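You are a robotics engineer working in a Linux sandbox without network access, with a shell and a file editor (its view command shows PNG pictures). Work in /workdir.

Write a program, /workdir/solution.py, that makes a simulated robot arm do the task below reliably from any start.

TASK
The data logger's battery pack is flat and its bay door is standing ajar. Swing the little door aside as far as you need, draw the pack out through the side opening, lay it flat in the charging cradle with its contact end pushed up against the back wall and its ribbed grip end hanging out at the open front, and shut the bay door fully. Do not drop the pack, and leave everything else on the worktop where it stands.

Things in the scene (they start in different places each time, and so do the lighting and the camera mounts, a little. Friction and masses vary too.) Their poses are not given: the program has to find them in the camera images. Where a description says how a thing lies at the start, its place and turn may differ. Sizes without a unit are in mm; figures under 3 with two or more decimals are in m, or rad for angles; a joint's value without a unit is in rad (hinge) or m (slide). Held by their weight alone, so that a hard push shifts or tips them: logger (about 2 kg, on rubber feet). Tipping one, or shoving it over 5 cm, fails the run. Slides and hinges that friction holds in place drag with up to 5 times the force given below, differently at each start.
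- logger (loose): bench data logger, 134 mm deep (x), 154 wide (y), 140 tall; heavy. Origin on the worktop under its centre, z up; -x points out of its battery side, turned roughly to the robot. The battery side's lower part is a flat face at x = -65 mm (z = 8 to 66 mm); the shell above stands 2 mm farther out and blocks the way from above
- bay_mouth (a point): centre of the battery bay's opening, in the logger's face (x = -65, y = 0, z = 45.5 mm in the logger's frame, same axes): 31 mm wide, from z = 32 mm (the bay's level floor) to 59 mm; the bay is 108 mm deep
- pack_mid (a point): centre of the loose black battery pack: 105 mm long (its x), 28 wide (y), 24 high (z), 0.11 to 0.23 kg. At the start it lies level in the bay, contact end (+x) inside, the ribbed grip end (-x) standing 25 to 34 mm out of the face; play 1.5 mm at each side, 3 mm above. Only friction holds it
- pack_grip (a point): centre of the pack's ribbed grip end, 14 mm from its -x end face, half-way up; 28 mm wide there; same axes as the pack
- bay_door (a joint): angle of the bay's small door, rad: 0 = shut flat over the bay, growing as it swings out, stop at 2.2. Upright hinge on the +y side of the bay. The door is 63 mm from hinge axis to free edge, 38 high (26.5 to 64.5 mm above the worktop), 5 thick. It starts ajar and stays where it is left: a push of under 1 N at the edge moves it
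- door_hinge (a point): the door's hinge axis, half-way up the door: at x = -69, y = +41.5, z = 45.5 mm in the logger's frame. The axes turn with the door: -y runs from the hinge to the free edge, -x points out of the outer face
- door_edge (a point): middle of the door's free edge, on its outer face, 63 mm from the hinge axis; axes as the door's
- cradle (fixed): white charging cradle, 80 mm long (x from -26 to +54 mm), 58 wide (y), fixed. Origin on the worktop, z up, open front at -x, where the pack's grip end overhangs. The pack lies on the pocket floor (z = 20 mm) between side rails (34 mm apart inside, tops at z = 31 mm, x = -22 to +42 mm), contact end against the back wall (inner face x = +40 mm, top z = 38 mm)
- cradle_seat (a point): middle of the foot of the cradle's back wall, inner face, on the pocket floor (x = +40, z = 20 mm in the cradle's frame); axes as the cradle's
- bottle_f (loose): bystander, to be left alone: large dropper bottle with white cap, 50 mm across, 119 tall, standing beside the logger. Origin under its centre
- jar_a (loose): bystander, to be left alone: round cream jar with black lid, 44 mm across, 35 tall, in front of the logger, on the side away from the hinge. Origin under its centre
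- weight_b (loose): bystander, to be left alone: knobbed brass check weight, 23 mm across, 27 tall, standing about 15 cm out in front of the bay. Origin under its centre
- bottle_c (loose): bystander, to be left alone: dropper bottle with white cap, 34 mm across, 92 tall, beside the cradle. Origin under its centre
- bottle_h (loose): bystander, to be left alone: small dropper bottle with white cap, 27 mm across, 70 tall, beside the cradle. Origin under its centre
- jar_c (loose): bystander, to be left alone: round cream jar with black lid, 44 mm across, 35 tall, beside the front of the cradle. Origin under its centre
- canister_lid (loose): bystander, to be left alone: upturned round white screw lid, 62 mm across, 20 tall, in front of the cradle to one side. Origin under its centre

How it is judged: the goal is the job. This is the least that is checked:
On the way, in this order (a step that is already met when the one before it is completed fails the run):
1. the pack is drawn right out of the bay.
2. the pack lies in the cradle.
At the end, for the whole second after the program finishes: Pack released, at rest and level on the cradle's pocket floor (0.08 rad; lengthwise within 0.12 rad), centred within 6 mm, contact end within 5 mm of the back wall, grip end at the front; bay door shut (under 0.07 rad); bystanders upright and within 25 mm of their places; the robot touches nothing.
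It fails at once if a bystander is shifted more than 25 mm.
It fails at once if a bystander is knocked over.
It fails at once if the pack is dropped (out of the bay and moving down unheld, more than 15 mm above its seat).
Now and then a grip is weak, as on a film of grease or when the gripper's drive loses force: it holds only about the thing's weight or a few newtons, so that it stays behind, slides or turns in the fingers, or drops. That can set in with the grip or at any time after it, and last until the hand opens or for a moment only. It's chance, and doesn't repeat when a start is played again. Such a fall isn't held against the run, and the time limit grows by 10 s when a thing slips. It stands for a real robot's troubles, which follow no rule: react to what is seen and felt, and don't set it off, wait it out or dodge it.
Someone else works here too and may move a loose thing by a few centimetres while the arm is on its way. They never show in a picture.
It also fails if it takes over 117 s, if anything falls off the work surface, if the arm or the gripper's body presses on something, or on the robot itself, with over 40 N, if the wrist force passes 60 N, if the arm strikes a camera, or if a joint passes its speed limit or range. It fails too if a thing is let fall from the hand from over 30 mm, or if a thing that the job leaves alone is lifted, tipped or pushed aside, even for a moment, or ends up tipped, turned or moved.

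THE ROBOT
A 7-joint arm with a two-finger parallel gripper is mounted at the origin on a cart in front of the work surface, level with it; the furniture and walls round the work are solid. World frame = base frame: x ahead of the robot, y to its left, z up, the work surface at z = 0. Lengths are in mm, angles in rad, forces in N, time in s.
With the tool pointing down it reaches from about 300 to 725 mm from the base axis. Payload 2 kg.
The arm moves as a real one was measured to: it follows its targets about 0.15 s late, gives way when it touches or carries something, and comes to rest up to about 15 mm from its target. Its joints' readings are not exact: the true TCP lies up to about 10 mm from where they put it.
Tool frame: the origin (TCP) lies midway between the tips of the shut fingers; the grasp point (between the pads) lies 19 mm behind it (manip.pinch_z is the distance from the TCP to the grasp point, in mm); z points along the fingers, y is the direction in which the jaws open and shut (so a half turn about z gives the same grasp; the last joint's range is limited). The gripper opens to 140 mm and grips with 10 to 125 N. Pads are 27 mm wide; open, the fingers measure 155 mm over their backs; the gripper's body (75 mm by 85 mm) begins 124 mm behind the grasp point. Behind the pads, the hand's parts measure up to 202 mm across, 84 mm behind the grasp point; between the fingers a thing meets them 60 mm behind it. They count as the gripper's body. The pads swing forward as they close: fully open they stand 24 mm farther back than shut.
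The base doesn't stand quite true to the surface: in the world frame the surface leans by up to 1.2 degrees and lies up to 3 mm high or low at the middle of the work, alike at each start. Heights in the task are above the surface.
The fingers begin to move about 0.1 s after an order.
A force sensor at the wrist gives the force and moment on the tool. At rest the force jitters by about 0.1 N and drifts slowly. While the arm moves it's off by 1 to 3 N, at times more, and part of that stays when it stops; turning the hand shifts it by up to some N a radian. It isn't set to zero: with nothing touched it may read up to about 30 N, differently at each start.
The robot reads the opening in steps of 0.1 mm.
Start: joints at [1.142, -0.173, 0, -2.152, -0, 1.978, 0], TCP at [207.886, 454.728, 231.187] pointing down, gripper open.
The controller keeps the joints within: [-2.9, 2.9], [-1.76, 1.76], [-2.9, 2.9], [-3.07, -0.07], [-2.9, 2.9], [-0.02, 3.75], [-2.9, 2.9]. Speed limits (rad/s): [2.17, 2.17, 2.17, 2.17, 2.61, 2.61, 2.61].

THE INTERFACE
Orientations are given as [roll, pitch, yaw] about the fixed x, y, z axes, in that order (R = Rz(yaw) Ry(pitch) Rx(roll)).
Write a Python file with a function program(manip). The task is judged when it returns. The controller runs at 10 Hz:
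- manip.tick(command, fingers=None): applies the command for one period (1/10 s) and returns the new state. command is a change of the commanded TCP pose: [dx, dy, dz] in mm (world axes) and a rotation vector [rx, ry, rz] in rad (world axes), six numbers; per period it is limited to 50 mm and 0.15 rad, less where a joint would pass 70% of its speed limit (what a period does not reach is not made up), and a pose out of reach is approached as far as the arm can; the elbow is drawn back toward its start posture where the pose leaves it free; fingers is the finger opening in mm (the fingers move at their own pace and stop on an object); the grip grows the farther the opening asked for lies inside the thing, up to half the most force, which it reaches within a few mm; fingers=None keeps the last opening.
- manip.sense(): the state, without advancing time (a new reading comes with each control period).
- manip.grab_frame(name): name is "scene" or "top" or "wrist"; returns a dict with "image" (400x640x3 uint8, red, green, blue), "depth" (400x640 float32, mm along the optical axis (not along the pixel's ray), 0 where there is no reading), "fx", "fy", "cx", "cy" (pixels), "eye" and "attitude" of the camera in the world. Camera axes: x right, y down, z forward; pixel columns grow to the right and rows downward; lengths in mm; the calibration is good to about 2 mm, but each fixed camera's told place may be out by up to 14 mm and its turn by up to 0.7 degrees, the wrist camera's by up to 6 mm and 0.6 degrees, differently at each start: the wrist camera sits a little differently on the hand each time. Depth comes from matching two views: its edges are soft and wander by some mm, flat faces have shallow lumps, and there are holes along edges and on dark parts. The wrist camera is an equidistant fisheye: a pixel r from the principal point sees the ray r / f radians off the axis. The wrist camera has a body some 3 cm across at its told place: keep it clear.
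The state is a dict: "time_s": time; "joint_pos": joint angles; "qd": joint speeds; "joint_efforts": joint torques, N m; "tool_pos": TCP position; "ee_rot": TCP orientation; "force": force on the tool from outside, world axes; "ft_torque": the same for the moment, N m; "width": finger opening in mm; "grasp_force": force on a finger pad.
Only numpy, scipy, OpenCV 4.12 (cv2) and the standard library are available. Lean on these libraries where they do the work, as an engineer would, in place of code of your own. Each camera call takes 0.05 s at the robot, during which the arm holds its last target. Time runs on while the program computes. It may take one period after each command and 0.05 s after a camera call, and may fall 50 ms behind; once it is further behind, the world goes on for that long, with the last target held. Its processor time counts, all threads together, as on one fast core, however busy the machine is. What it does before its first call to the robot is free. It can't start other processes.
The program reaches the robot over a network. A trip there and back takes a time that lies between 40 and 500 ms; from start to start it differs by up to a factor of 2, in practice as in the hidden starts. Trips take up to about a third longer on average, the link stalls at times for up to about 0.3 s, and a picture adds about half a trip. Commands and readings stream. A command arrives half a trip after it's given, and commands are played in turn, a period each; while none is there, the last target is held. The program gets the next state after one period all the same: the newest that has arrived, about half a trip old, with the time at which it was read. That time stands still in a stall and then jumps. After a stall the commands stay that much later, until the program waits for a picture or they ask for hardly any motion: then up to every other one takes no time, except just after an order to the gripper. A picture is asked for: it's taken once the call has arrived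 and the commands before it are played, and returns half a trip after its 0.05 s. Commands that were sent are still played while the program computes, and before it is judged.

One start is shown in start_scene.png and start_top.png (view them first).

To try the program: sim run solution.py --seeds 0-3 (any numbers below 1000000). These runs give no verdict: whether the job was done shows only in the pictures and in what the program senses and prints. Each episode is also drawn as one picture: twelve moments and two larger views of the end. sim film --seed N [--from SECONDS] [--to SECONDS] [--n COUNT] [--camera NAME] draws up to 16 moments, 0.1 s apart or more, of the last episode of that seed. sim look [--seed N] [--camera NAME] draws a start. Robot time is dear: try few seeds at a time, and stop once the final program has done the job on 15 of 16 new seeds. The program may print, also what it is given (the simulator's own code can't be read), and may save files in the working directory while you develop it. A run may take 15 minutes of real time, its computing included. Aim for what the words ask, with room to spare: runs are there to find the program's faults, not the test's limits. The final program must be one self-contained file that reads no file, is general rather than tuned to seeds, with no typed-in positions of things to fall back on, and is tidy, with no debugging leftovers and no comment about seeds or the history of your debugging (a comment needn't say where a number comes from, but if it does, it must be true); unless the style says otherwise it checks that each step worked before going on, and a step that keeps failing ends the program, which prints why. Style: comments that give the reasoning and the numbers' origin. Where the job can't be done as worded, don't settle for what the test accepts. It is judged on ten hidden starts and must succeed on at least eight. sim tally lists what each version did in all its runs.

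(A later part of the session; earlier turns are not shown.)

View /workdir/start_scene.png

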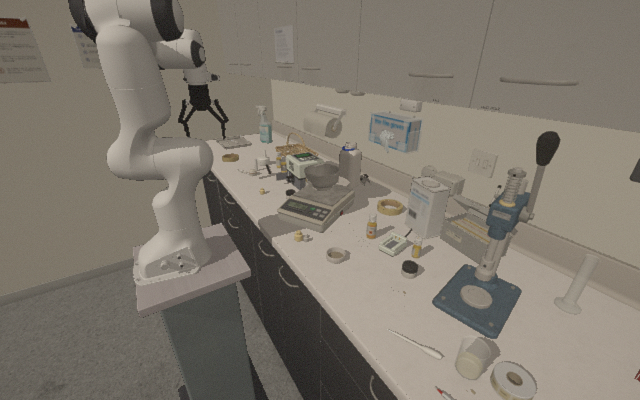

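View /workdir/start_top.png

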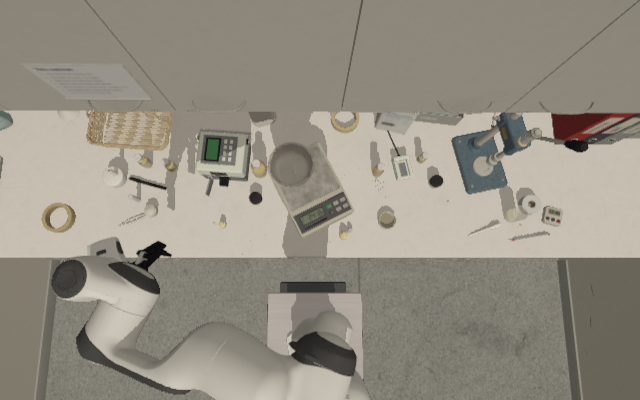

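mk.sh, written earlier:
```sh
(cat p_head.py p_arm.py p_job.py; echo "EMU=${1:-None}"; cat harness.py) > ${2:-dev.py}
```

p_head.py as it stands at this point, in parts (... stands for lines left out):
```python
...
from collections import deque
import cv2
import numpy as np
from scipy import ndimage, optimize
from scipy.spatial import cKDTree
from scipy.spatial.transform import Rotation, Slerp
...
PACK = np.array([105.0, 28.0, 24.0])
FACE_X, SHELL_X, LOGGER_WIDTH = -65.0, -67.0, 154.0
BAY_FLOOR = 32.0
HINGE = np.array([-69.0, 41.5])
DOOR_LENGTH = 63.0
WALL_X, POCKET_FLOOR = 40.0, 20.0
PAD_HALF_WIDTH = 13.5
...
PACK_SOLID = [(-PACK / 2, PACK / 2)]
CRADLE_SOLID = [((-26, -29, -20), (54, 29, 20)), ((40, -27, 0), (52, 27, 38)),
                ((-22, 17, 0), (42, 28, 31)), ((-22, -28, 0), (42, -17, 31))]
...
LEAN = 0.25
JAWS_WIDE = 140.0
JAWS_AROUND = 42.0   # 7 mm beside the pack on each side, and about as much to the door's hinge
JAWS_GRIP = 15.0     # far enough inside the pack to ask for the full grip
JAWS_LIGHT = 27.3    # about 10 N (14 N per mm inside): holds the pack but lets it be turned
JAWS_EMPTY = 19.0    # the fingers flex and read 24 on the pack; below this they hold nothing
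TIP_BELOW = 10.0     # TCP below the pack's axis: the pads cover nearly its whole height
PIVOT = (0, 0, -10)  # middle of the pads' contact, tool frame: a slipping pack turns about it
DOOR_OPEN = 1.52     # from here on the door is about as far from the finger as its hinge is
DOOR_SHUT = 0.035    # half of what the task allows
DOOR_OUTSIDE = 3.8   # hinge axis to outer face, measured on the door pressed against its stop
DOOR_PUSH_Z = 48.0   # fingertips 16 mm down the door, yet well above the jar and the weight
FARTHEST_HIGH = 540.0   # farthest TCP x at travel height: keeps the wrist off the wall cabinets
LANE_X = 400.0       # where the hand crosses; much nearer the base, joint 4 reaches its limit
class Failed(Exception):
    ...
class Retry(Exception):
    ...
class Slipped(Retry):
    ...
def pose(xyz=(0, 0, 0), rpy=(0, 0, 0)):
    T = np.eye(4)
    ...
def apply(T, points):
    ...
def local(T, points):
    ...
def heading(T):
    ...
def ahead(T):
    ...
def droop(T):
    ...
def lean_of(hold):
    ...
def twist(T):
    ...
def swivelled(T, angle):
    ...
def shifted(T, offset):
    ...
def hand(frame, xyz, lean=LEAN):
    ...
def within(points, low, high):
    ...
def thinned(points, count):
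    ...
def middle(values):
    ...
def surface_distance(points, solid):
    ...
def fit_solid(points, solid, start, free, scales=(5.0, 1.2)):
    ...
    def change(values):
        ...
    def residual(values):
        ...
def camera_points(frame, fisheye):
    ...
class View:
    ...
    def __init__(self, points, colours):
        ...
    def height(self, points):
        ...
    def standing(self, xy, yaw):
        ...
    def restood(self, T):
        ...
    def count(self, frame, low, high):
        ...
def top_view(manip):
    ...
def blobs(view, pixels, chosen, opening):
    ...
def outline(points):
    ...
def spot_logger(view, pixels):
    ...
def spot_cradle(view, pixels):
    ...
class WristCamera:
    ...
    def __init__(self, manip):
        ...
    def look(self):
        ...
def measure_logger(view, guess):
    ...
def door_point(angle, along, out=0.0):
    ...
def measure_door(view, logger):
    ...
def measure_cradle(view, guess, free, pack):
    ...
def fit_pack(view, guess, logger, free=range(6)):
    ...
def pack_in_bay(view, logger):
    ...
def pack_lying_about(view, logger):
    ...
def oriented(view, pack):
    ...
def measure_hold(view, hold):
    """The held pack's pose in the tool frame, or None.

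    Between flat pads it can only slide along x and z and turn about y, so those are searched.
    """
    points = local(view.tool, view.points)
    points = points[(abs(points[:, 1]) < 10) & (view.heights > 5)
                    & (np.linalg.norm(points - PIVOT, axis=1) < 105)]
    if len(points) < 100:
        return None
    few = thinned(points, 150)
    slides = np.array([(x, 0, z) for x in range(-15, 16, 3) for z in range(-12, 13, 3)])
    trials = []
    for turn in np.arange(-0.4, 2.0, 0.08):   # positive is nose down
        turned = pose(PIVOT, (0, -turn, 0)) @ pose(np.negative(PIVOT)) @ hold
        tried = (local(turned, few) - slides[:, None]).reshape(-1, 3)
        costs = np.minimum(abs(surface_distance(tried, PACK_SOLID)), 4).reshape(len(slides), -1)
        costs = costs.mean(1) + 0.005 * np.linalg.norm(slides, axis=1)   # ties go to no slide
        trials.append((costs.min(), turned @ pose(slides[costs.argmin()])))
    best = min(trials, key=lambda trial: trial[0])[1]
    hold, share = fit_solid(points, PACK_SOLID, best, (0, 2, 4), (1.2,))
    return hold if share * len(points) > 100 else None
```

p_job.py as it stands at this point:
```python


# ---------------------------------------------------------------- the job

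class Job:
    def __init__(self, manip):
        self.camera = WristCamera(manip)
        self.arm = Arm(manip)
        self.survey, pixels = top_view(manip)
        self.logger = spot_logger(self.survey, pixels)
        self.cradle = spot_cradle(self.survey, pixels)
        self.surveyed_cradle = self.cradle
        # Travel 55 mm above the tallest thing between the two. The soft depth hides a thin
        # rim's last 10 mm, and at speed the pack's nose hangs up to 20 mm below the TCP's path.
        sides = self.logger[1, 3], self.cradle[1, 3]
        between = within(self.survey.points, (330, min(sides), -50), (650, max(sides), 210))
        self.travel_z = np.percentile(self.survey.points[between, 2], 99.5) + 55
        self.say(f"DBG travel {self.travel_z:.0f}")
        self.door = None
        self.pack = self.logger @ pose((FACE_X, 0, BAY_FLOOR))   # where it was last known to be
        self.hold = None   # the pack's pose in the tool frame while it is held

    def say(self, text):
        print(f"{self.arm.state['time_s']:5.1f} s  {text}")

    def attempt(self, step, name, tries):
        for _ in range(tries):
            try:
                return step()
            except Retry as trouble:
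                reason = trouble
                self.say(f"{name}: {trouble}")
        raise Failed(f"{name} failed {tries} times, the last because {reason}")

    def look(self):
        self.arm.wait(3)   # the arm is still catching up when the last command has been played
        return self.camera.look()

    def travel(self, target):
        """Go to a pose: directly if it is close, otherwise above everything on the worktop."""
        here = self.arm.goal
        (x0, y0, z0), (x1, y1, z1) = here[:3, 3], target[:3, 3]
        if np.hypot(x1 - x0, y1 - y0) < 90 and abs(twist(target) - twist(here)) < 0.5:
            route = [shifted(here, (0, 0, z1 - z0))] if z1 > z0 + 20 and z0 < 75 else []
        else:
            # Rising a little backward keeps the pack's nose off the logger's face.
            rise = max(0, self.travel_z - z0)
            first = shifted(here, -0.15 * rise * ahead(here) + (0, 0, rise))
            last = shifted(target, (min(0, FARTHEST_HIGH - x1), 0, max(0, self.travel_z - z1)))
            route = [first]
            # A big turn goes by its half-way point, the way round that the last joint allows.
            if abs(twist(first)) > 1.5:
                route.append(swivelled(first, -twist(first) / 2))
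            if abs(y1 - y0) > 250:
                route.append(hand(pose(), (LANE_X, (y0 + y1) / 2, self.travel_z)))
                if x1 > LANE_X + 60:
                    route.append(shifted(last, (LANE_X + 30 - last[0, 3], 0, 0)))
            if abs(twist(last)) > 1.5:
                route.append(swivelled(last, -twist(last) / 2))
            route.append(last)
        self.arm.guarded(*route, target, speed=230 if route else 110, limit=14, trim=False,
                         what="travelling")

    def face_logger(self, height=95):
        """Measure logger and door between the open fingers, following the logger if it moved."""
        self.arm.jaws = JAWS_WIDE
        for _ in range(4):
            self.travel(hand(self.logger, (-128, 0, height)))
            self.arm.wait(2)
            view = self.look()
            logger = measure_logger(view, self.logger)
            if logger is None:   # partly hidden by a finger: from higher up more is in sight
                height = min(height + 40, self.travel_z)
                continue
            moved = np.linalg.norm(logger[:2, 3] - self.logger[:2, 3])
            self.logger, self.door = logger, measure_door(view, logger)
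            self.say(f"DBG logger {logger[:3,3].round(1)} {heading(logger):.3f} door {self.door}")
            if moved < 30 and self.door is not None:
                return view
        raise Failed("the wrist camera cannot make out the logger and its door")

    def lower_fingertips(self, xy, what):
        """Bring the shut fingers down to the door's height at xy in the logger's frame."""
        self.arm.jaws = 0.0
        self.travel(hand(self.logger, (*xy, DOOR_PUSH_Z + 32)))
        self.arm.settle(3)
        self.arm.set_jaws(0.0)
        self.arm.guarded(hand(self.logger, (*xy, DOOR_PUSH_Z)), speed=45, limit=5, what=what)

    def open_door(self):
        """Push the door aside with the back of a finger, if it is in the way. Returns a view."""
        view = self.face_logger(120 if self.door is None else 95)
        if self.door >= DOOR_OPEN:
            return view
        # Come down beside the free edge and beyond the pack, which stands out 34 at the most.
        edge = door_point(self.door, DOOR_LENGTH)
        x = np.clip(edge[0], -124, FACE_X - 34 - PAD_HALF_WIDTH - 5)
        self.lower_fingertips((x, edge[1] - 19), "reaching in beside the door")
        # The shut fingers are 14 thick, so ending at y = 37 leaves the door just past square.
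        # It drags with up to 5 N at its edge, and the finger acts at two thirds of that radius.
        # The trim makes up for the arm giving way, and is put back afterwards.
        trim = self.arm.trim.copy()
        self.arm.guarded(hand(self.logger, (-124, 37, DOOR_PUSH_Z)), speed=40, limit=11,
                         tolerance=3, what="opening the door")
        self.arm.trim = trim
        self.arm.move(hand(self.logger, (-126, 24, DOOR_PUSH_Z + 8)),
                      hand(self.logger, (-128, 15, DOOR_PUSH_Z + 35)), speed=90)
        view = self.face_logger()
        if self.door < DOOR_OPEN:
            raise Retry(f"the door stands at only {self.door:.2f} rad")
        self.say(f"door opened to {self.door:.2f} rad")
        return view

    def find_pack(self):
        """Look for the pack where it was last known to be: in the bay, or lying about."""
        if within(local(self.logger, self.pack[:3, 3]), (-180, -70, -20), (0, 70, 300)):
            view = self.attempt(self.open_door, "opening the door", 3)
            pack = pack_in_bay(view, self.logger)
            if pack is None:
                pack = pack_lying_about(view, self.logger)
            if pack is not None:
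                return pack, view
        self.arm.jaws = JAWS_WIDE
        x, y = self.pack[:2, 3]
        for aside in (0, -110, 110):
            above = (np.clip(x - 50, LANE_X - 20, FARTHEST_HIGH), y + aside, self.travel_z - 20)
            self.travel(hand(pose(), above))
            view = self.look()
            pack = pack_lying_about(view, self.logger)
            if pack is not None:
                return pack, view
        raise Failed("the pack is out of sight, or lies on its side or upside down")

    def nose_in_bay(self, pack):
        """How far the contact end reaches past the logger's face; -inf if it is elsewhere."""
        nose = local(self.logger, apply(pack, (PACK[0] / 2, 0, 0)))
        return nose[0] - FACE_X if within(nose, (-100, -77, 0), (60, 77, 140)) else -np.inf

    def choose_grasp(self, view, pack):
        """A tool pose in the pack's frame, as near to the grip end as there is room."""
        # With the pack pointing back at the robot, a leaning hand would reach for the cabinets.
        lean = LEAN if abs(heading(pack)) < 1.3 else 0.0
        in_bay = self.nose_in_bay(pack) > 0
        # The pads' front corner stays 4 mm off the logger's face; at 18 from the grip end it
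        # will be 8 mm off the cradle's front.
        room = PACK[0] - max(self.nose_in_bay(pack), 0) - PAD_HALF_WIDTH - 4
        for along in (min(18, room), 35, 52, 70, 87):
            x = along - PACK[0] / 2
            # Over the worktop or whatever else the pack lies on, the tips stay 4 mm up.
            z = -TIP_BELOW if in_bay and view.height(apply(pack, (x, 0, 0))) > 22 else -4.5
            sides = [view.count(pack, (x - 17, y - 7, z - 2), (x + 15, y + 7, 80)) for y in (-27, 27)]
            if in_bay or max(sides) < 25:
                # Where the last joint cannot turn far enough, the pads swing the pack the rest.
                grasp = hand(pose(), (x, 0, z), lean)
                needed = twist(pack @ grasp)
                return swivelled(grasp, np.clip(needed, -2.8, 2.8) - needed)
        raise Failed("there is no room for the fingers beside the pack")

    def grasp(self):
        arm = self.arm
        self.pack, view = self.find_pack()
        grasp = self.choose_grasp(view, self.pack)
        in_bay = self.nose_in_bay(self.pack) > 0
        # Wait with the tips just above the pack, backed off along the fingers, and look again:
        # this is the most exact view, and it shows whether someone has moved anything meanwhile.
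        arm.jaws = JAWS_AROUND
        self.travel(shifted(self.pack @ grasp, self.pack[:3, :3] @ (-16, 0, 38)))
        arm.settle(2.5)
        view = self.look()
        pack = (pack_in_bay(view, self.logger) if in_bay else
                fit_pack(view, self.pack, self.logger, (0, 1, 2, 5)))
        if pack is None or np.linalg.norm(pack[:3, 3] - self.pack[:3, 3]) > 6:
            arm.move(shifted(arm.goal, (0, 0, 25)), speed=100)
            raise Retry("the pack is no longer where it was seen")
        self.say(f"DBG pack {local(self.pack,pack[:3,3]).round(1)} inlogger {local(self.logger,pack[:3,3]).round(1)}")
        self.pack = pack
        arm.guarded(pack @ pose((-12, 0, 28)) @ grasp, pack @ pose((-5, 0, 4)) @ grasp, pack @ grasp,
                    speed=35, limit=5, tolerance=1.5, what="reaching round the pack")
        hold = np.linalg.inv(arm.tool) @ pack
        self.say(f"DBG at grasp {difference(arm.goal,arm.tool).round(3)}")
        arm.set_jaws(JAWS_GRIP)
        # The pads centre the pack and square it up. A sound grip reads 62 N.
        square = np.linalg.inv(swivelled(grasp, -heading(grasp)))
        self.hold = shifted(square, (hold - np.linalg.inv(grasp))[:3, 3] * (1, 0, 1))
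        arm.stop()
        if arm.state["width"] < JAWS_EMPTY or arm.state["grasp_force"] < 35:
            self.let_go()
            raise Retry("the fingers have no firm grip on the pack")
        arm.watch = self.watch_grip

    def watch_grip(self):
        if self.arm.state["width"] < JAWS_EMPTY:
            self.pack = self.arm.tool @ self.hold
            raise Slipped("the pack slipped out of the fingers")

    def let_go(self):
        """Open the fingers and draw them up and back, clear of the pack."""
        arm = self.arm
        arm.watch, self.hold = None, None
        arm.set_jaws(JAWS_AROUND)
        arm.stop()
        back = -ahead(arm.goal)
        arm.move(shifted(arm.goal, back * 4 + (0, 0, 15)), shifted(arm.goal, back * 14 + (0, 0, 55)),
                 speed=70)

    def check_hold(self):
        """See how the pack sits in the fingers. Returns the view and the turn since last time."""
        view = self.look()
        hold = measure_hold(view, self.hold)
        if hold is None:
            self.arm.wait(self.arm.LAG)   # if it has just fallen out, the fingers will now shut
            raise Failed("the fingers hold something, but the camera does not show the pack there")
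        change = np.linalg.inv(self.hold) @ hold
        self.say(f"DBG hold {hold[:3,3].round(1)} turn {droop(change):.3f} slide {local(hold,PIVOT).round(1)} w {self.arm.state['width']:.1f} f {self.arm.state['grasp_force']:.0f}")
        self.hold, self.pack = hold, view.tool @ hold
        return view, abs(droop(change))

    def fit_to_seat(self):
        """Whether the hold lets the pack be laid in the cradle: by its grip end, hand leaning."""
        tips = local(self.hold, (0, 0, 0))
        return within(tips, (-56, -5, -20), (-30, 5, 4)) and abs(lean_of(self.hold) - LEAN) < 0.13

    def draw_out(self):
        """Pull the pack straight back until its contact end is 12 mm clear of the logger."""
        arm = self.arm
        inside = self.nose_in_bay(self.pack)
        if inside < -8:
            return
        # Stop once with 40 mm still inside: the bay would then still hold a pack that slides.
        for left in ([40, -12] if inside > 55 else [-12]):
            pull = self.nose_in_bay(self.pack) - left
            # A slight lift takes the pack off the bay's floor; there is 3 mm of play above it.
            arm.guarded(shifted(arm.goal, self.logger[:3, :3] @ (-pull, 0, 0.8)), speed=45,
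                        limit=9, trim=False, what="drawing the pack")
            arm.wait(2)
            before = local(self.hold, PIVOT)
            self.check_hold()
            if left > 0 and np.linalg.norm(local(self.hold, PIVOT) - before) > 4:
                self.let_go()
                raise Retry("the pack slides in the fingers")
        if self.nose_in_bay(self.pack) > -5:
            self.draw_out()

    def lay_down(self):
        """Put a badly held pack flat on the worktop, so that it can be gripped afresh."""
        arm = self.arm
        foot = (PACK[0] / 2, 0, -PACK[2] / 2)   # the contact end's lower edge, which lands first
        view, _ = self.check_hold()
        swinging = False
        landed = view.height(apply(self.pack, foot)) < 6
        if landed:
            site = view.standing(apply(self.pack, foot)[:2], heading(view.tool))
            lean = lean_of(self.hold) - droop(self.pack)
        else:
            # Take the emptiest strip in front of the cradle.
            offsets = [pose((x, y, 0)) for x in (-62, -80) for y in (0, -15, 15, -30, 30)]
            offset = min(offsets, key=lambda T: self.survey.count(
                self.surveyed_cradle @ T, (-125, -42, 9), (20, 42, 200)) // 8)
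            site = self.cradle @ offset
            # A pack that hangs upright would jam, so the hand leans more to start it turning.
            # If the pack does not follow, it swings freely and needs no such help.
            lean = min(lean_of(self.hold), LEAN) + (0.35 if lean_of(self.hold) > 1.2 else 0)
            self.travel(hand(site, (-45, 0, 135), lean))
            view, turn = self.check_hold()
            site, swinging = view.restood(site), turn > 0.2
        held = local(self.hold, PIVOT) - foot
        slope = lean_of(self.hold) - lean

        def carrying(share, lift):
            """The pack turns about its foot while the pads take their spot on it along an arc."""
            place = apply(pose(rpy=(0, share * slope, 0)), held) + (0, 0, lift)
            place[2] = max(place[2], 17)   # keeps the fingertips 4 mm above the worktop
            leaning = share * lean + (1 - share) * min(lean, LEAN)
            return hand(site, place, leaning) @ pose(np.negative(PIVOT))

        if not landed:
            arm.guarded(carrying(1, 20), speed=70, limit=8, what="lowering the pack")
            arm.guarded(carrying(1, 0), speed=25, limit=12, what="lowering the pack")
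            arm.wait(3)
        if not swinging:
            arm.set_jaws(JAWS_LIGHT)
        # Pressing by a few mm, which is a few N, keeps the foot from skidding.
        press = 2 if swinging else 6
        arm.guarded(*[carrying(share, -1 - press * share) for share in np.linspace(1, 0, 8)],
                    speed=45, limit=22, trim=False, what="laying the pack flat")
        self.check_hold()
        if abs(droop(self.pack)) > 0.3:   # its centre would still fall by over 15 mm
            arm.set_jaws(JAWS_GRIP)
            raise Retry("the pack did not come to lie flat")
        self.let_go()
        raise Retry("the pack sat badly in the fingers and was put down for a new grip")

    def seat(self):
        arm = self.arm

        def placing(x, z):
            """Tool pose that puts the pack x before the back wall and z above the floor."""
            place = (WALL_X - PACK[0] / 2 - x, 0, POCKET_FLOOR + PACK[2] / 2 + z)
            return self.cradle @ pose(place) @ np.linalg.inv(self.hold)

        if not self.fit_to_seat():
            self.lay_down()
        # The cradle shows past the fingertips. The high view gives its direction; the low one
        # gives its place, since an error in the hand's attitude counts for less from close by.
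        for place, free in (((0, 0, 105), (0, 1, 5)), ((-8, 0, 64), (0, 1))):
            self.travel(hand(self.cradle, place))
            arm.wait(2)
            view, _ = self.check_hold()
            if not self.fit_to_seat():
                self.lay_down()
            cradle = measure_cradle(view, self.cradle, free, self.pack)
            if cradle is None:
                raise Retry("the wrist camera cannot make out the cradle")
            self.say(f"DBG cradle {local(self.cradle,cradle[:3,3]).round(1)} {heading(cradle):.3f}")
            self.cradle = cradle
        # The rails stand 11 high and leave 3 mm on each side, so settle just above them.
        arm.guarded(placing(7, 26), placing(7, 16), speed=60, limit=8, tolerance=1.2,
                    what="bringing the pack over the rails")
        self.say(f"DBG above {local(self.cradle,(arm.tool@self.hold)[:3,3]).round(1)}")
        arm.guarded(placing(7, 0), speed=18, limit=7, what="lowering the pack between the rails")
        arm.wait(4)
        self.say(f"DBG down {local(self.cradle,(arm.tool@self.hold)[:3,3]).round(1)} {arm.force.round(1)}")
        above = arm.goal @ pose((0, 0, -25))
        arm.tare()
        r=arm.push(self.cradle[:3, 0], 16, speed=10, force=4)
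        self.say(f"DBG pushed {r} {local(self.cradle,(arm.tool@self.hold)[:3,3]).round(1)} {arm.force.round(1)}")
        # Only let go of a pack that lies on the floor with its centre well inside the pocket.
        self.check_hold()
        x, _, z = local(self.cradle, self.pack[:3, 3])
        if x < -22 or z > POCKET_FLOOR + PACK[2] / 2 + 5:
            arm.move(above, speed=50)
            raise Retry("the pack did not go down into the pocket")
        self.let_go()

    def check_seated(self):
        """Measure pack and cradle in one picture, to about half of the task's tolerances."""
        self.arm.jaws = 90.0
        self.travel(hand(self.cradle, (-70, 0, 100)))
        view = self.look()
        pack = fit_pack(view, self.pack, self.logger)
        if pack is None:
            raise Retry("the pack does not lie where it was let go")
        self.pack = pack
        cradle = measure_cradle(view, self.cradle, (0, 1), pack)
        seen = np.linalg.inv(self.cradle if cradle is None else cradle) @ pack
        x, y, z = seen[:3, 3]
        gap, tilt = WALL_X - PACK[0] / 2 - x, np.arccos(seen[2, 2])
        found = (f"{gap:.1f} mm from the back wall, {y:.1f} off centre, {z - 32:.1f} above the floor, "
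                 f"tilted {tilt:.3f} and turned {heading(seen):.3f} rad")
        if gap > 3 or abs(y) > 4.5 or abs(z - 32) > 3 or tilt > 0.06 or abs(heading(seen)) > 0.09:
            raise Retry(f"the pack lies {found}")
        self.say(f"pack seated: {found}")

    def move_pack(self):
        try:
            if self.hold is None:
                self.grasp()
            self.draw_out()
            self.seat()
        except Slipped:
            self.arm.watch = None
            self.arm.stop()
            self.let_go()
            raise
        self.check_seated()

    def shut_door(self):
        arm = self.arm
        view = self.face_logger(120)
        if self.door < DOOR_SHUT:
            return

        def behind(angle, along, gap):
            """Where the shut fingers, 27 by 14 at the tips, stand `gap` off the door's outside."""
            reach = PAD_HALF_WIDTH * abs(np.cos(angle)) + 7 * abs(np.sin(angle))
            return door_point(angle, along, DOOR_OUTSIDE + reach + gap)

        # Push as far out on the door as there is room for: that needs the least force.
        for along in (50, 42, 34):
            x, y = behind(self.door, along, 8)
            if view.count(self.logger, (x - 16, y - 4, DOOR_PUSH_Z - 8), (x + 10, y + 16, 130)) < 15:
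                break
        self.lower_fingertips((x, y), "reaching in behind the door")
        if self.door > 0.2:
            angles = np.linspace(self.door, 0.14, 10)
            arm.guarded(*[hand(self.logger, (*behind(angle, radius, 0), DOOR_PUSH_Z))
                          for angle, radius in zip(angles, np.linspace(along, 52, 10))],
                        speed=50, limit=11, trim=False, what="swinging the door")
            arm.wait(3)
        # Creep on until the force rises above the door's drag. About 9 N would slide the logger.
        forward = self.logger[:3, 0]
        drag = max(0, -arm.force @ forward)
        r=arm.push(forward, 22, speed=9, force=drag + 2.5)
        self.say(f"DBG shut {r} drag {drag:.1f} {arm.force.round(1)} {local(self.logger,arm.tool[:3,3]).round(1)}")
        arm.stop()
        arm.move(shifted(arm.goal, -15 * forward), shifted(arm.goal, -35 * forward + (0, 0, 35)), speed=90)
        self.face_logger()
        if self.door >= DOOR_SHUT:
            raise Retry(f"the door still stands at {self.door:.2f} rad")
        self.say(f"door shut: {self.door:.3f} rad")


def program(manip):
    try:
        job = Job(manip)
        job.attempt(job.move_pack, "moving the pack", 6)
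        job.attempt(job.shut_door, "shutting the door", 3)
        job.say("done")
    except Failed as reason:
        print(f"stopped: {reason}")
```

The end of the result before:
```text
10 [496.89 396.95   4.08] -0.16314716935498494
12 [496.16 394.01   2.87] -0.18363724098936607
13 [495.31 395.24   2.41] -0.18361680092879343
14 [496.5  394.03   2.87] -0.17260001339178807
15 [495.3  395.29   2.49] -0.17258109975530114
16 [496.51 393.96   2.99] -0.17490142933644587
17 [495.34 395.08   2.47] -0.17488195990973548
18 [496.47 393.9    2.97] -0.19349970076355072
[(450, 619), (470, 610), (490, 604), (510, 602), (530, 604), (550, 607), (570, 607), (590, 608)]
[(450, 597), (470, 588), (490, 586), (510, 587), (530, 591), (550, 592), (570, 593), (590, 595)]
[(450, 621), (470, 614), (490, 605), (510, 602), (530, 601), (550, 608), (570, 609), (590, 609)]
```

```bash
cd /workdir; sh mk.sh "(0,99,27.8)" e1.py; sh mk.sh "(6.3,0.5,27.8)" e2.py; sh mk.sh "(5.5,99,27.78)" e3.py; sh mk.sh "(1.5,99,27.97)" e4.py
(sim run e1.py --seeds 2 >o1 & sim run e2.py --seeds 3 >o2 & sim run e3.py --seeds 6 >o3 & sim run e4.py --seeds 5 >o4 & wait); cat o1 o2 o3 o4 | grep -v emu
```

```text
seed 2: ran (62.53 s, 1.15 s of it while the program computed)
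  peaks (forces smoothed over 0.04 s; joint_speed as a share of its limit): {'wrist_N': 6.82, 'joint_speed': 0.36}
  printed:
      0.2 s  DBG travel 203
      3.6 s  DBG logger [595.8 346.9   2.8] -0.206 door 1.600099000806936
      6.2 s  DBG pack [-0.9  0.6 -0.3] inlogger [-41.1  -0.3  44.3]
     10.0 s  DBG at grasp [-0.606 -0.594 -0.031  0.     0.001 -0.004]
     12.6 s  DBG hold [43.   0.  -0.6] turn -0.028 slide [-44.    0.   -0.3] w 27.9 f 62
     14.9 s  DBG hold [35.8 -0.  13.9] turn 0.335 slide [-43.1   0.    1.3] w 27.9 f 62
     15.6 s  DBG hold [36.  -0.  13.8] turn -0.004 slide [-43.1   0.    1.3] w 27.9 f 62
     17.3 s  DBG hold [41.5 -0.   3.3] turn -0.292 slide [-43.5   0.    2.2] w 27.9 f 62
     19.4 s  moving the pack: the pack sat badly in the fingers and was put down for a new grip
     20.8 s  DBG logger [595.2 346.8   2.7] -0.205 door 1.615970210072243
     23.4 s  DBG pack [-0.9  1.9  0.2] inlogger [-138.9    0.3   12.5]
     25.8 s  DBG at grasp [ 0.268 -0.801  0.081 -0.    -0.     0.003]
     32.4 s  DBG hold [34.7 -0.   4.8] turn 0.005 slide [-37.3   0.    5.6] w 24.8 f 63
     32.4 s  DBG cradle [-2.9 -6.   2.7] -0.220
     34.3 s  DBG hold [34.7 -0.   4.8] turn -0.001 slide [-37.3   0.    5.6] w 24.8 f 63
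     34.3 s  DBG cradle [0.2 0.7 0.3] -0.220
     38.5 s  DBG above [-19.5  -0.3  48.3]
     40.0 s  DBG down [-19.9   0.1  32.5] [0.1 0.2 0.1]
     41.9 s  DBG pushed True [-13.2   1.2  32.8] [-4.1  0.6  2.2]
     42.2 s  DBG hold [35.  -0.   4.6] turn -0.004 slide [-37.5   0.    5.5] w 24.8 f 63
     45.2 s  pack seated: 0.7 mm from the back wall, 1.6 off centre, 0.2 above the floor, tilted 0.014 and turned -0.028 rad
     50.7 s  DBG logger [596.7 345.4   2.7] -0.204 door 1.6112895221080095
     58.6 s  DBG shut True drag 0.4 [-2.8  1.7  0.2] [-88.2  -6.3  49.9]
     60.7 s  DBG logger [595.2 346.9   2.7] -0.204 door 0.0012123456206781203
     60.7 s  door shut: 0.001 rad
     60.7 s  done
    d/r_15119293.pkl
seed 2 drawn, picture: /workdir/pics/film_29_2.png
1 run
seed 3: ran (84.51 s, 1.63 s of it while the program computed)
  peaks (forces smoothed over 0.04 s; joint_speed as a share of its limit): {'wrist_N': 30.33, 'joint_speed': 0.57}
  printed:
      0.3 s  DBG travel 213
      5.2 s  DBG logger [ 572.8 -250.8   10.6] 0.062 door 1.5205543822109093
      7.8 s  DBG pack [0.5 1.5 0. ] inlogger [-44.9   1.8  43.9]
     10.4 s  DBG at grasp [-1.81e-01  1.20e+00  4.31e-01  1.00e-03  0.00e+00  0.00e+00]
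     12.9 s  DBG hold [38.5  0.  -1.4] turn -0.022 slide [-39.5   0.   -0.3] w 25.3 f 62
     15.4 s  DBG hold [38.2  0.  -0.9] turn 0.017 slide [-39.3   0.   -0.5] w 25.3 f 62
     21.1 s  DBG hold [-13.9  -0.   30.1] turn 1.485 slide [-41.8   0.    7.4] w 24.9 f 64
     21.9 s  DBG hold [-13.9  -0.   30.1] turn -0.002 slide [-41.8   0.    7.5] w 24.9 f 64
     23.7 s  moving the pack: the hand met something while travelling
     24.0 s  DBG hold [-14.3  -0.   28.9] turn 0.013 slide [-40.7   0.    7.5] w 24.9 f 65
     25.8 s  moving the pack: the hand met something while travelling
     26.1 s  DBG hold [-15.   -0.   27.7] turn 0.028 slide [-39.9   0.    7.2] w 24.9 f 67
     27.9 s  moving the pack: the hand met something while travelling
     28.2 s  DBG hold [-15.4  -0.   26.8] turn 0.004 slide [-39.2   0.    7.7] w 25.0 f 68
     29.8 s  moving the pack: the hand met something while travelling
     30.1 s  DBG hold [-15.8  -0.   25.5] turn 0.011 slide [-38.    0.    7.9] w 25.0 f 70
     32.5 s  DBG hold [-15.8  -0.   25.5] turn -0.009 slide [-38.    0.    8.3] w 25.0 f 69
     38.8 s  DBG hold [37.9  0.   4.3] turn 1.370 slide [40.5  0.   1.9] w 27.4 f 13
     41.0 s  moving the pack: the pack sat badly in the fingers and was put down for a new grip
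     46.6 s  DBG pack [-3.3  4.  -0.2] inlogger [-153.2  653.    25.7]
     50.4 s  DBG at grasp [ 0.39  -0.492 -0.513 -0.    -0.     0.   ]
     54.5 s  DBG hold [34.2 -0.   5.3] turn -0.005 slide [-36.9   0.    6.5] w 24.7 f 64
     54.5 s  DBG cradle [ 4.1 12.8  3. ] -0.171
     56.4 s  DBG hold [34.2 -0.   5.3] turn -0.001 slide [-36.9   0.    6.5] w 24.7 f 64
     56.4 s  DBG cradle [-1.   0.8  0.1] -0.171
     60.6 s  DBG above [-19.6  -0.8  48.5]
     62.1 s  DBG down [-18.8  -0.7  32.2] [ 0.2 -0.  -0. ]
     63.9 s  DBG pushed True [-13.7   0.   32.5] [-4.4  0.8  1.5]
     64.2 s  DBG hold [34.3 -0.   5.2] turn -0.003 slide [-36.9   0.    6.5] w 24.7 f 64
     67.3 s  pack seated: 0.6 mm from the back wall, -1.9 off centre, -0.2 above the floor, tilted 0.005 and turned -0.002 rad
     72.5 s  DBG logger [ 572.9 -251.4   10.4] 0.062 door 1.5520393020592054
     80.5 s  DBG shut True drag 1.3 [-4.1  0.2  0.8] [-86.   -3.8  47.7]
     82.6 s  DBG logger [ 572.5 -250.7   10.7] 0.065 door -0.009348741151224877
     82.6 s  door shut: -0.009 rad
     82.6 s  done
    d/r_15119304.pkl
seed 3 drawn, picture: /workdir/pics/film_32_3.png
1 run
seed 6: ran (49.74 s, 0.78 s of it while the program computed)
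  peaks (forces smoothed over 0.04 s; joint_speed as a share of its limit): {'wrist_N': 5.79, 'joint_speed': 0.37}
  printed:
      0.2 s  DBG travel 197
      3.3 s  DBG logger [546.  387.9   4.5] -0.046 door 1.863254795031754
      5.8 s  DBG pack [ 0.1 -1.3 -0.7] inlogger [-45.7   0.7  43.2]
      8.3 s  DBG at grasp [ 4.990e-01 -1.065e+00  1.200e-02 -1.000e-03  0.000e+00  1.000e-03]
     10.8 s  DBG hold [38.5  0.  -0.1] turn -0.016 slide [-39.7   0.    0.7] w 25.2 f 62
     13.2 s  DBG hold [38.3 -0.   0.4] turn 0.013 slide [-39.7   0.    0.7] w 25.2 f 62
     19.4 s  DBG hold [38.3  0.   0.1] turn -0.001 slide [-39.6   0.    0.5] w 27.8 f 62
     19.4 s  DBG cradle [2.6 3.2 5.4] -0.076
     21.1 s  DBG hold [38.3  0.   0.1] turn 0.001 slide [-39.6   0.    0.4] w 27.8 f 62
     21.1 s  DBG cradle [0.3 0.2 0.3] -0.076
     25.2 s  DBG above [-19.8   0.4  48.8]
     26.7 s  DBG down [-20.1   0.1  32.2] [-0.2  0.1 -0.1]
     28.8 s  DBG pushed True [-12.7   1.3  31.1] [-4.2 -0.2  1.3]
     29.1 s  DBG hold [38.2  0.  -0.9] turn -0.021 slide [-39.3   0.    0.3] w 27.8 f 62
     32.1 s  pack seated: 0.5 mm from the back wall, 0.4 off centre, -0.2 above the floor, tilted 0.008 and turned 0.011 rad
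     37.4 s  DBG logger [546.8 385.9   4.4] -0.046 door 1.88188192131354
     45.8 s  DBG shut True drag 1.2 [-3.8  2.2  0.4] [-87.4  -5.3  49.6]
     47.9 s  DBG logger [545.8 388.3   4.4] -0.047 door -0.007768002283982953
     47.9 s  door shut: -0.008 rad
     47.9 s  done
    d/r_15119271.pkl
seed 6 drawn, picture: /workdir/pics/film_31_6.png
1 run
seed 5: ran (64.01 s, 1.06 s of it while the program computed)
  peaks (forces smoothed over 0.04 s; joint_speed as a share of its limit): {'wrist_N': 7.2, 'joint_speed': 0.42}
  printed:
      0.3 s  DBG travel 192
      5.5 s  DBG logger [ 543.5 -338.9   10.4] -0.099 door 1.858150298595346
      8.0 s  DBG pack [0.8 1.2 0.8] inlogger [-37.2   1.9  45. ]
     10.5 s  DBG at grasp [-1.280e-01  1.022e+00  2.010e-01  0.000e+00  1.000e-03  1.000e-03]
     13.1 s  DBG hold [45.4 -0.  -0. ] turn -0.022 slide [-46.5   0.   -0.5] w 28.0 f 62
     15.5 s  DBG hold [38.9 -0.  18.4] turn 0.306 slide [-48.    0.    4.6] w 28.0 f 62
     16.2 s  DBG hold [38.9 -0.  18.1] turn -0.005 slide [-47.8   0.    4.7] w 28.0 f 62
     18.0 s  DBG hold [44.9 -0.   9. ] turn -0.276 slide [-48.2   0.    7.2] w 28.0 f 62
     20.1 s  moving the pack: the pack sat badly in the fingers and was put down for a new grip
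     21.4 s  DBG logger [ 543.5 -339.2   11. ] -0.096 door 1.8564108929434773
     24.1 s  DBG pack [ 0.2  1.3 -0.2] inlogger [-135.2   -0.6   11.9]
     26.8 s  DBG at grasp [ 0.14   0.971 -0.35   0.001 -0.001  0.001]
     33.4 s  DBG hold [35.5 -0.   5.1] turn -0.006 slide [-38.1   0.    6.1] w 24.8 f 63
     33.4 s  DBG cradle [ 7.6  1.6 20. ] -0.237
     35.0 s  DBG hold [35.6 -0.   5. ] turn -0.001 slide [-38.2   0.    6. ] w 24.8 f 63
     35.0 s  DBG cradle [-0.8  0.4  0.2] -0.237
     39.2 s  DBG above [-19.6  -0.6  49.1]
     40.8 s  DBG down [-19.9  -0.3  32.7] [0.2 0.1 0.3]
     42.5 s  DBG pushed True [-14.3   0.3  32.6] [-4.6  0.   1.9]
     42.8 s  DBG hold [35.6 -0.   4.8] turn -0.005 slide [-38.1   0.    6. ] w 24.8 f 64
     46.0 s  pack seated: 0.3 mm from the back wall, -2.1 off centre, -0.1 above the floor, tilted 0.016 and turned 0.039 rad
     51.2 s  DBG logger [ 543.4 -340.5   10.6] -0.099 door 1.8820393269648548
     59.9 s  DBG shut True drag 0.6 [-3.5 -0.3  0.8] [-85.6  -6.   46.6]
     62.0 s  DBG logger [ 543.4 -339.7   11.1] -0.098 door 0.004141130028738305
     62.0 s  door shut: 0.004 rad
     62.0 s  done
    d/r_15119256.pkl
seed 5 drawn, picture: /workdir/pics/film_30_5.png
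1 run
```

```bash
cd /workdir; python3 - <<'E'
s=open('p_head.py').read()
s=s.replace("for turn in np.arange(-0.4, 2.0, 0.08):   # positive is nose down","for turn in np.arange(-0.2, 2.4, 0.08) - lean_of(hold):   # from nose up to past hanging")
open('p_head.py','w').write(s)
s=open('p_job.py').read()
s=s.replace('''            self.travel(hand(site, (-45, 0, 135), lean))
''','''            self.travel(shifted(arm.goal, (0, 0, max(0, HANGING_Z - arm.goal[2, 3]))))
            self.travel(hand(site, (-45, 0, HANGING_Z), lean))
''')
s=s.replace('''        if not self.fit_to_seat():
            self.lay_down()
        # The cradle shows past''','''        if not self.fit_to_seat():
            self.lay_down()
        # Come down only after seeing that the pack has not swung down on the way.
        self.travel(hand(self.cradle, (-45, 0, HANGING_Z)))
        self.check_hold()
        if not self.fit_to_seat():
            self.lay_down()
        # The cradle shows past''')
open('p_job.py','w').write(s)
s=open('p_head.py').read()
s=s.replace("LANE_X =","HANGING_Z = 155.0    # a pack hanging from the fingers then clears the cradle and the jars\nLANE_X =",1)
open('p_head.py','w').write(s)
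E
sh mk.sh "(6.3,0.5,27.8)" e1.py; sh mk.sh "(5.5,99,27.87)" e2.py; sh mk.sh "(6.6,0.6,29)" e3.py; sh mk.sh "(1.2,1.2,29)" e4.py
(sim run e1.py --seeds 3 >o1 & sim run e2.py --seeds 6 >o2 & sim run e3.py --seeds 7 >o3 & sim run e4.py --seeds 4 >o4 & wait); cat o1 o2 o3 o4 | grep -v emu
```

```text
seed 3: ran (76.42 s, 1.31 s of it while the program computed)
  peaks (forces smoothed over 0.04 s; joint_speed as a share of its limit): {'wrist_N': 7.38, 'joint_speed': 0.41}
  printed:
      0.3 s  DBG travel 213
      5.2 s  DBG logger [ 572.8 -250.8   10.6] 0.062 door 1.5205543822109093
      7.9 s  DBG pack [0.5 1.5 0. ] inlogger [-44.9   1.8  43.9]
     10.4 s  DBG at grasp [-1.810e-01  1.198e+00  4.310e-01  1.000e-03  0.000e+00  0.000e+00]
     12.9 s  DBG hold [38.5  0.  -1.4] turn -0.022 slide [-39.5   0.   -0.3] w 25.3 f 62
     15.4 s  DBG hold [38.2  0.  -0.9] turn 0.017 slide [-39.3   0.   -0.5] w 25.3 f 62
     20.5 s  DBG hold [-14.8  -0.   35.7] turn 1.463 slide [-47.3   0.    8.4] w 24.2 f 67
     21.3 s  DBG hold [-14.9  -0.   35.7] turn -0.007 slide [-47.3   0.    8.8] w 24.2 f 67
     23.6 s  DBG hold [-14.9  -0.   35.6] turn 0.009 slide [-47.2   0.    8.5] w 24.2 f 67
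     30.0 s  DBG hold [39.7 -0.   9.7] turn -1.425 slide [-43.6   0.    7.8] w 27.4 f 11
     32.0 s  moving the pack: the pack sat badly in the fingers and was put down for a new grip
     37.5 s  DBG pack [-2.9  3.8 -0.3] inlogger [-157.3  652.7   25.7]
     41.0 s  DBG at grasp [ 0.689 -0.226 -0.762 -0.001  0.     0.   ]
     44.5 s  DBG hold [34.5 -0.   5.8] turn -0.003 slide [-37.3   0.    6.8] w 24.6 f 64
     46.6 s  DBG hold [34.5 -0.   5.8] turn -0.000 slide [-37.3   0.    6.9] w 24.6 f 64
     46.6 s  DBG cradle [ 3.9 12.8  3.1] -0.169
     48.4 s  DBG hold [34.6 -0.   5.8] turn -0.001 slide [-37.4   0.    6.9] w 24.6 f 64
     48.4 s  DBG cradle [-0.9  0.2  0. ] -0.169
     52.6 s  DBG above [-20.    0.3  48.4]
     54.1 s  DBG down [-19.4  -0.1  32.2] [ 0.1 -0.3  0. ]
     55.9 s  DBG pushed True [-13.3   0.3  32.3] [-4.4 -0.1  1.3]
     56.2 s  DBG hold [34.7 -0.   5.6] turn -0.007 slide [-37.4   0.    6.9] w 24.6 f 64
     59.2 s  pack seated: 0.7 mm from the back wall, -1.5 off centre, -0.3 above the floor, tilted 0.006 and turned 0.011 rad
     64.4 s  DBG logger [ 572.7 -251.3   10.3] 0.061 door 1.5386735846770465
     72.4 s  DBG shut True drag 0.4 [-3.1 -0.   1.3] [-85.8  -3.7  47.8]
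     74.5 s  DBG logger [ 572.5 -250.6   10.7] 0.065 door -0.007326127443479681
     74.5 s  door shut: -0.007 rad
     74.5 s  done
    d/r_15206393.pkl
seed 3 drawn, picture: /workdir/pics/film_34_3.png
1 run
seed 6: ran (72.79 s, 1.41 s of it while the program computed)
  peaks (forces smoothed over 0.04 s; joint_speed as a share of its limit): {'wrist_N': 6.29, 'joint_speed': 0.46}
  printed:
      0.2 s  DBG travel 197
      3.3 s  DBG logger [546.  387.9   4.5] -0.046 door 1.863254795031754
      5.8 s  DBG pack [ 0.1 -1.2 -0.7] inlogger [-45.7   0.7  43.2]
      8.4 s  DBG at grasp [ 5.890e-01 -1.141e+00  2.500e-02 -1.000e-03 -0.000e+00  1.000e-03]
     10.9 s  DBG hold [38.7  0.  -0.1] turn -0.017 slide [-39.9   0.    0.7] w 25.2 f 62
     13.3 s  DBG hold [38.4  0.   0.3] turn 0.012 slide [-39.7   0.    0.7] w 25.2 f 62
     19.0 s  DBG hold [-14.1  -0.   30.9] turn 1.490 slide [-42.7   0.    7.2] w 27.9 f 62
     19.8 s  DBG hold [-13.8  -0.   31. ] turn -0.008 slide [-42.7   0.    7.2] w 27.9 f 62
     22.0 s  DBG hold [-14.   -0.   30.9] turn 0.002 slide [-42.6   0.    7.3] w 27.9 f 62
     28.0 s  DBG hold [36.6 -0.   5.5] turn -1.432 slide [-39.6   0.    4. ] w 27.9 f 62
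     30.1 s  moving the pack: the pack sat badly in the fingers and was put down for a new grip
     34.7 s  DBG pack [ 2.2  3.7 -0.6] inlogger [ -18.8 -707.8    6.8]
     37.3 s  DBG at grasp [-5.070e-01  1.339e+00 -6.240e-01  2.000e-03  1.000e-03  1.000e-03]
     40.5 s  DBG hold [34.4 -0.   5.5] turn -0.000 slide [-37.1   0.    6.5] w 24.7 f 64
     42.6 s  DBG hold [34.2 -0.   5.5] turn -0.004 slide [-37.    0.    6.7] w 24.7 f 64
     42.6 s  DBG cradle [2.4 1.7 6.1] -0.078
     44.4 s  DBG hold [34.6 -0.   5.5] turn 0.001 slide [-37.3   0.    6.6] w 24.7 f 64
     44.4 s  DBG cradle [ 0.2  1.  -0.1] -0.078
     48.5 s  DBG above [-19.3  -0.2  48.5]
     50.0 s  DBG down [-19.6   0.3  32.1] [ 0.  -0.1 -0.3]
     52.0 s  DBG pushed True [-12.5   1.   32.5] [-4.8 -0.5  2.3]
     52.3 s  DBG hold [34.4 -0.   5.2] turn -0.006 slide [-37.1   0.    6.5] w 24.7 f 64
     55.2 s  pack seated: 0.5 mm from the back wall, 1.5 off centre, -0.3 above the floor, tilted 0.016 and turned 0.009 rad
     60.4 s  DBG logger [547.  386.1   4.4] -0.046 door 1.8714743171785608
     68.8 s  DBG shut True drag 0.9 [-3.4  2.3 -0.1] [-87.7  -5.2  49.6]
     71.0 s  DBG logger [545.9 388.6   4.3] -0.047 door -0.005256699845259269
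     71.0 s  door shut: -0.005 rad
     71.0 s  done
    d/r_15206403.pkl
seed 6 drawn, picture: /workdir/pics/film_33_6.png
1 run
seed 7: ran (34.41 s, 0.48 s of it while the program computed)
  peaks (forces smoothed over 0.04 s; joint_speed as a share of its limit): {'wrist_N': 5.55, 'joint_speed': 0.37}
  printed:
      0.3 s  DBG travel 202
      5.1 s  DBG logger [ 566.5 -256.4   10.8] -0.121 door 1.4225645808903504
     11.9 s  DBG logger [ 566.2 -256.7   10.8] -0.122 door 1.583267187059159
     11.9 s  door opened to 1.58 rad
     14.2 s  DBG pack [-0.3  1.1 -0.2] inlogger [-42.5   1.6  44.2]
     16.7 s  DBG at grasp [-3.360e-01  1.271e+00  8.510e-01  1.000e-03 -0.000e+00  0.000e+00]
     19.2 s  DBG hold [41.3  0.  -1. ] turn -0.019 slide [-42.3   0.   -0.7] w 25.2 f 62
     21.6 s  DBG hold [41.3  0.  -0.5] turn 0.016 slide [-42.4   0.   -0.8] w 25.2 f 62
     27.0 s  moving the pack: the pack slipped out of the fingers
    stopped: the pack is out of sight, or lies on its side or upside down
    d/r_15206393.pkl
seed 7 drawn, picture: /workdir/pics/film_35_7.png
1 run
seed 4: ran (58.56 s, 1.04 s of it while the program computed)
  peaks (forces smoothed over 0.04 s; joint_speed as a share of its limit): {'wrist_N': 7.11, 'joint_speed': 0.36}
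  printed:
      0.2 s  DBG travel 185
      3.6 s  DBG logger [609.2 337.1   4.2] -0.202 door 1.6549563594907883
      6.1 s  DBG pack [-0.5 -1.2 -0.4] inlogger [-41.9  -2.7  43.5]
      8.6 s  DBG at grasp [-0.99   0.642 -0.468 -0.001  0.001  0.005]
     11.2 s  moving the pack: the fingers have no firm grip on the pack
     12.5 s  DBG logger [608.8 335.2   4.2] -0.202 door 1.7033236231751885
     14.6 s  DBG pack [ 0.1 -0.4 -0.5] inlogger [-41.2  -1.6  43.5]
     17.1 s  DBG at grasp [-1.131  0.27  -0.573 -0.     0.003  0.002]
     19.8 s  DBG hold [40.7  0.   0.7] turn -0.018 slide [-42.    0.    1.1] w 25.2 f 62
     22.1 s  DBG hold [40.4  0.   1. ] turn 0.012 slide [-41.8   0.    0.9] w 25.2 f 62
     27.3 s  DBG hold [40.6  0.   1. ] turn -0.004 slide [-42.1   0.    1. ] w 25.2 f 62
     29.4 s  DBG hold [40.5  0.   0.9] turn 0.001 slide [-41.9   0.    0.9] w 25.2 f 62
     29.4 s  DBG cradle [15.4 -3.7 22.7] -0.154
     30.9 s  DBG hold [40.5  0.   0.9] turn 0.000 slide [-41.9   0.    1. ] w 25.2 f 62
     30.9 s  DBG cradle [0.3 0.6 0.1] -0.154
     34.6 s  DBG above [-19.4   0.5  48.8]
     36.1 s  DBG down [-20.    0.1  32.7] [ 0.2  0.  -0.1]
     38.0 s  DBG pushed True [-13.4   2.7  33. ] [-4.   1.   2.2]
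     38.3 s  DBG hold [40.6  0.   0.6] turn -0.008 slide [-41.9   0.    1. ] w 25.2 f 62
     41.4 s  pack seated: 0.9 mm from the back wall, 1.1 off centre, -0.1 above the floor, tilted 0.015 and turned 0.014 rad
     46.6 s  DBG logger [610.1 333.3   4.3] -0.204 door 1.6985727348078934
     54.6 s  DBG shut True drag 0.9 [-3.2  2.6  0.6] [-88.1  -5.5  49.6]
     56.7 s  DBG logger [608.8 334.4   4.2] -0.204 door -0.0003515375050953998
     56.7 s  door shut: -0.000 rad
     56.7 s  done
    d/r_15206394.pkl
seed 4 drawn, picture: /workdir/pics/film_36_4.png
1 run
```

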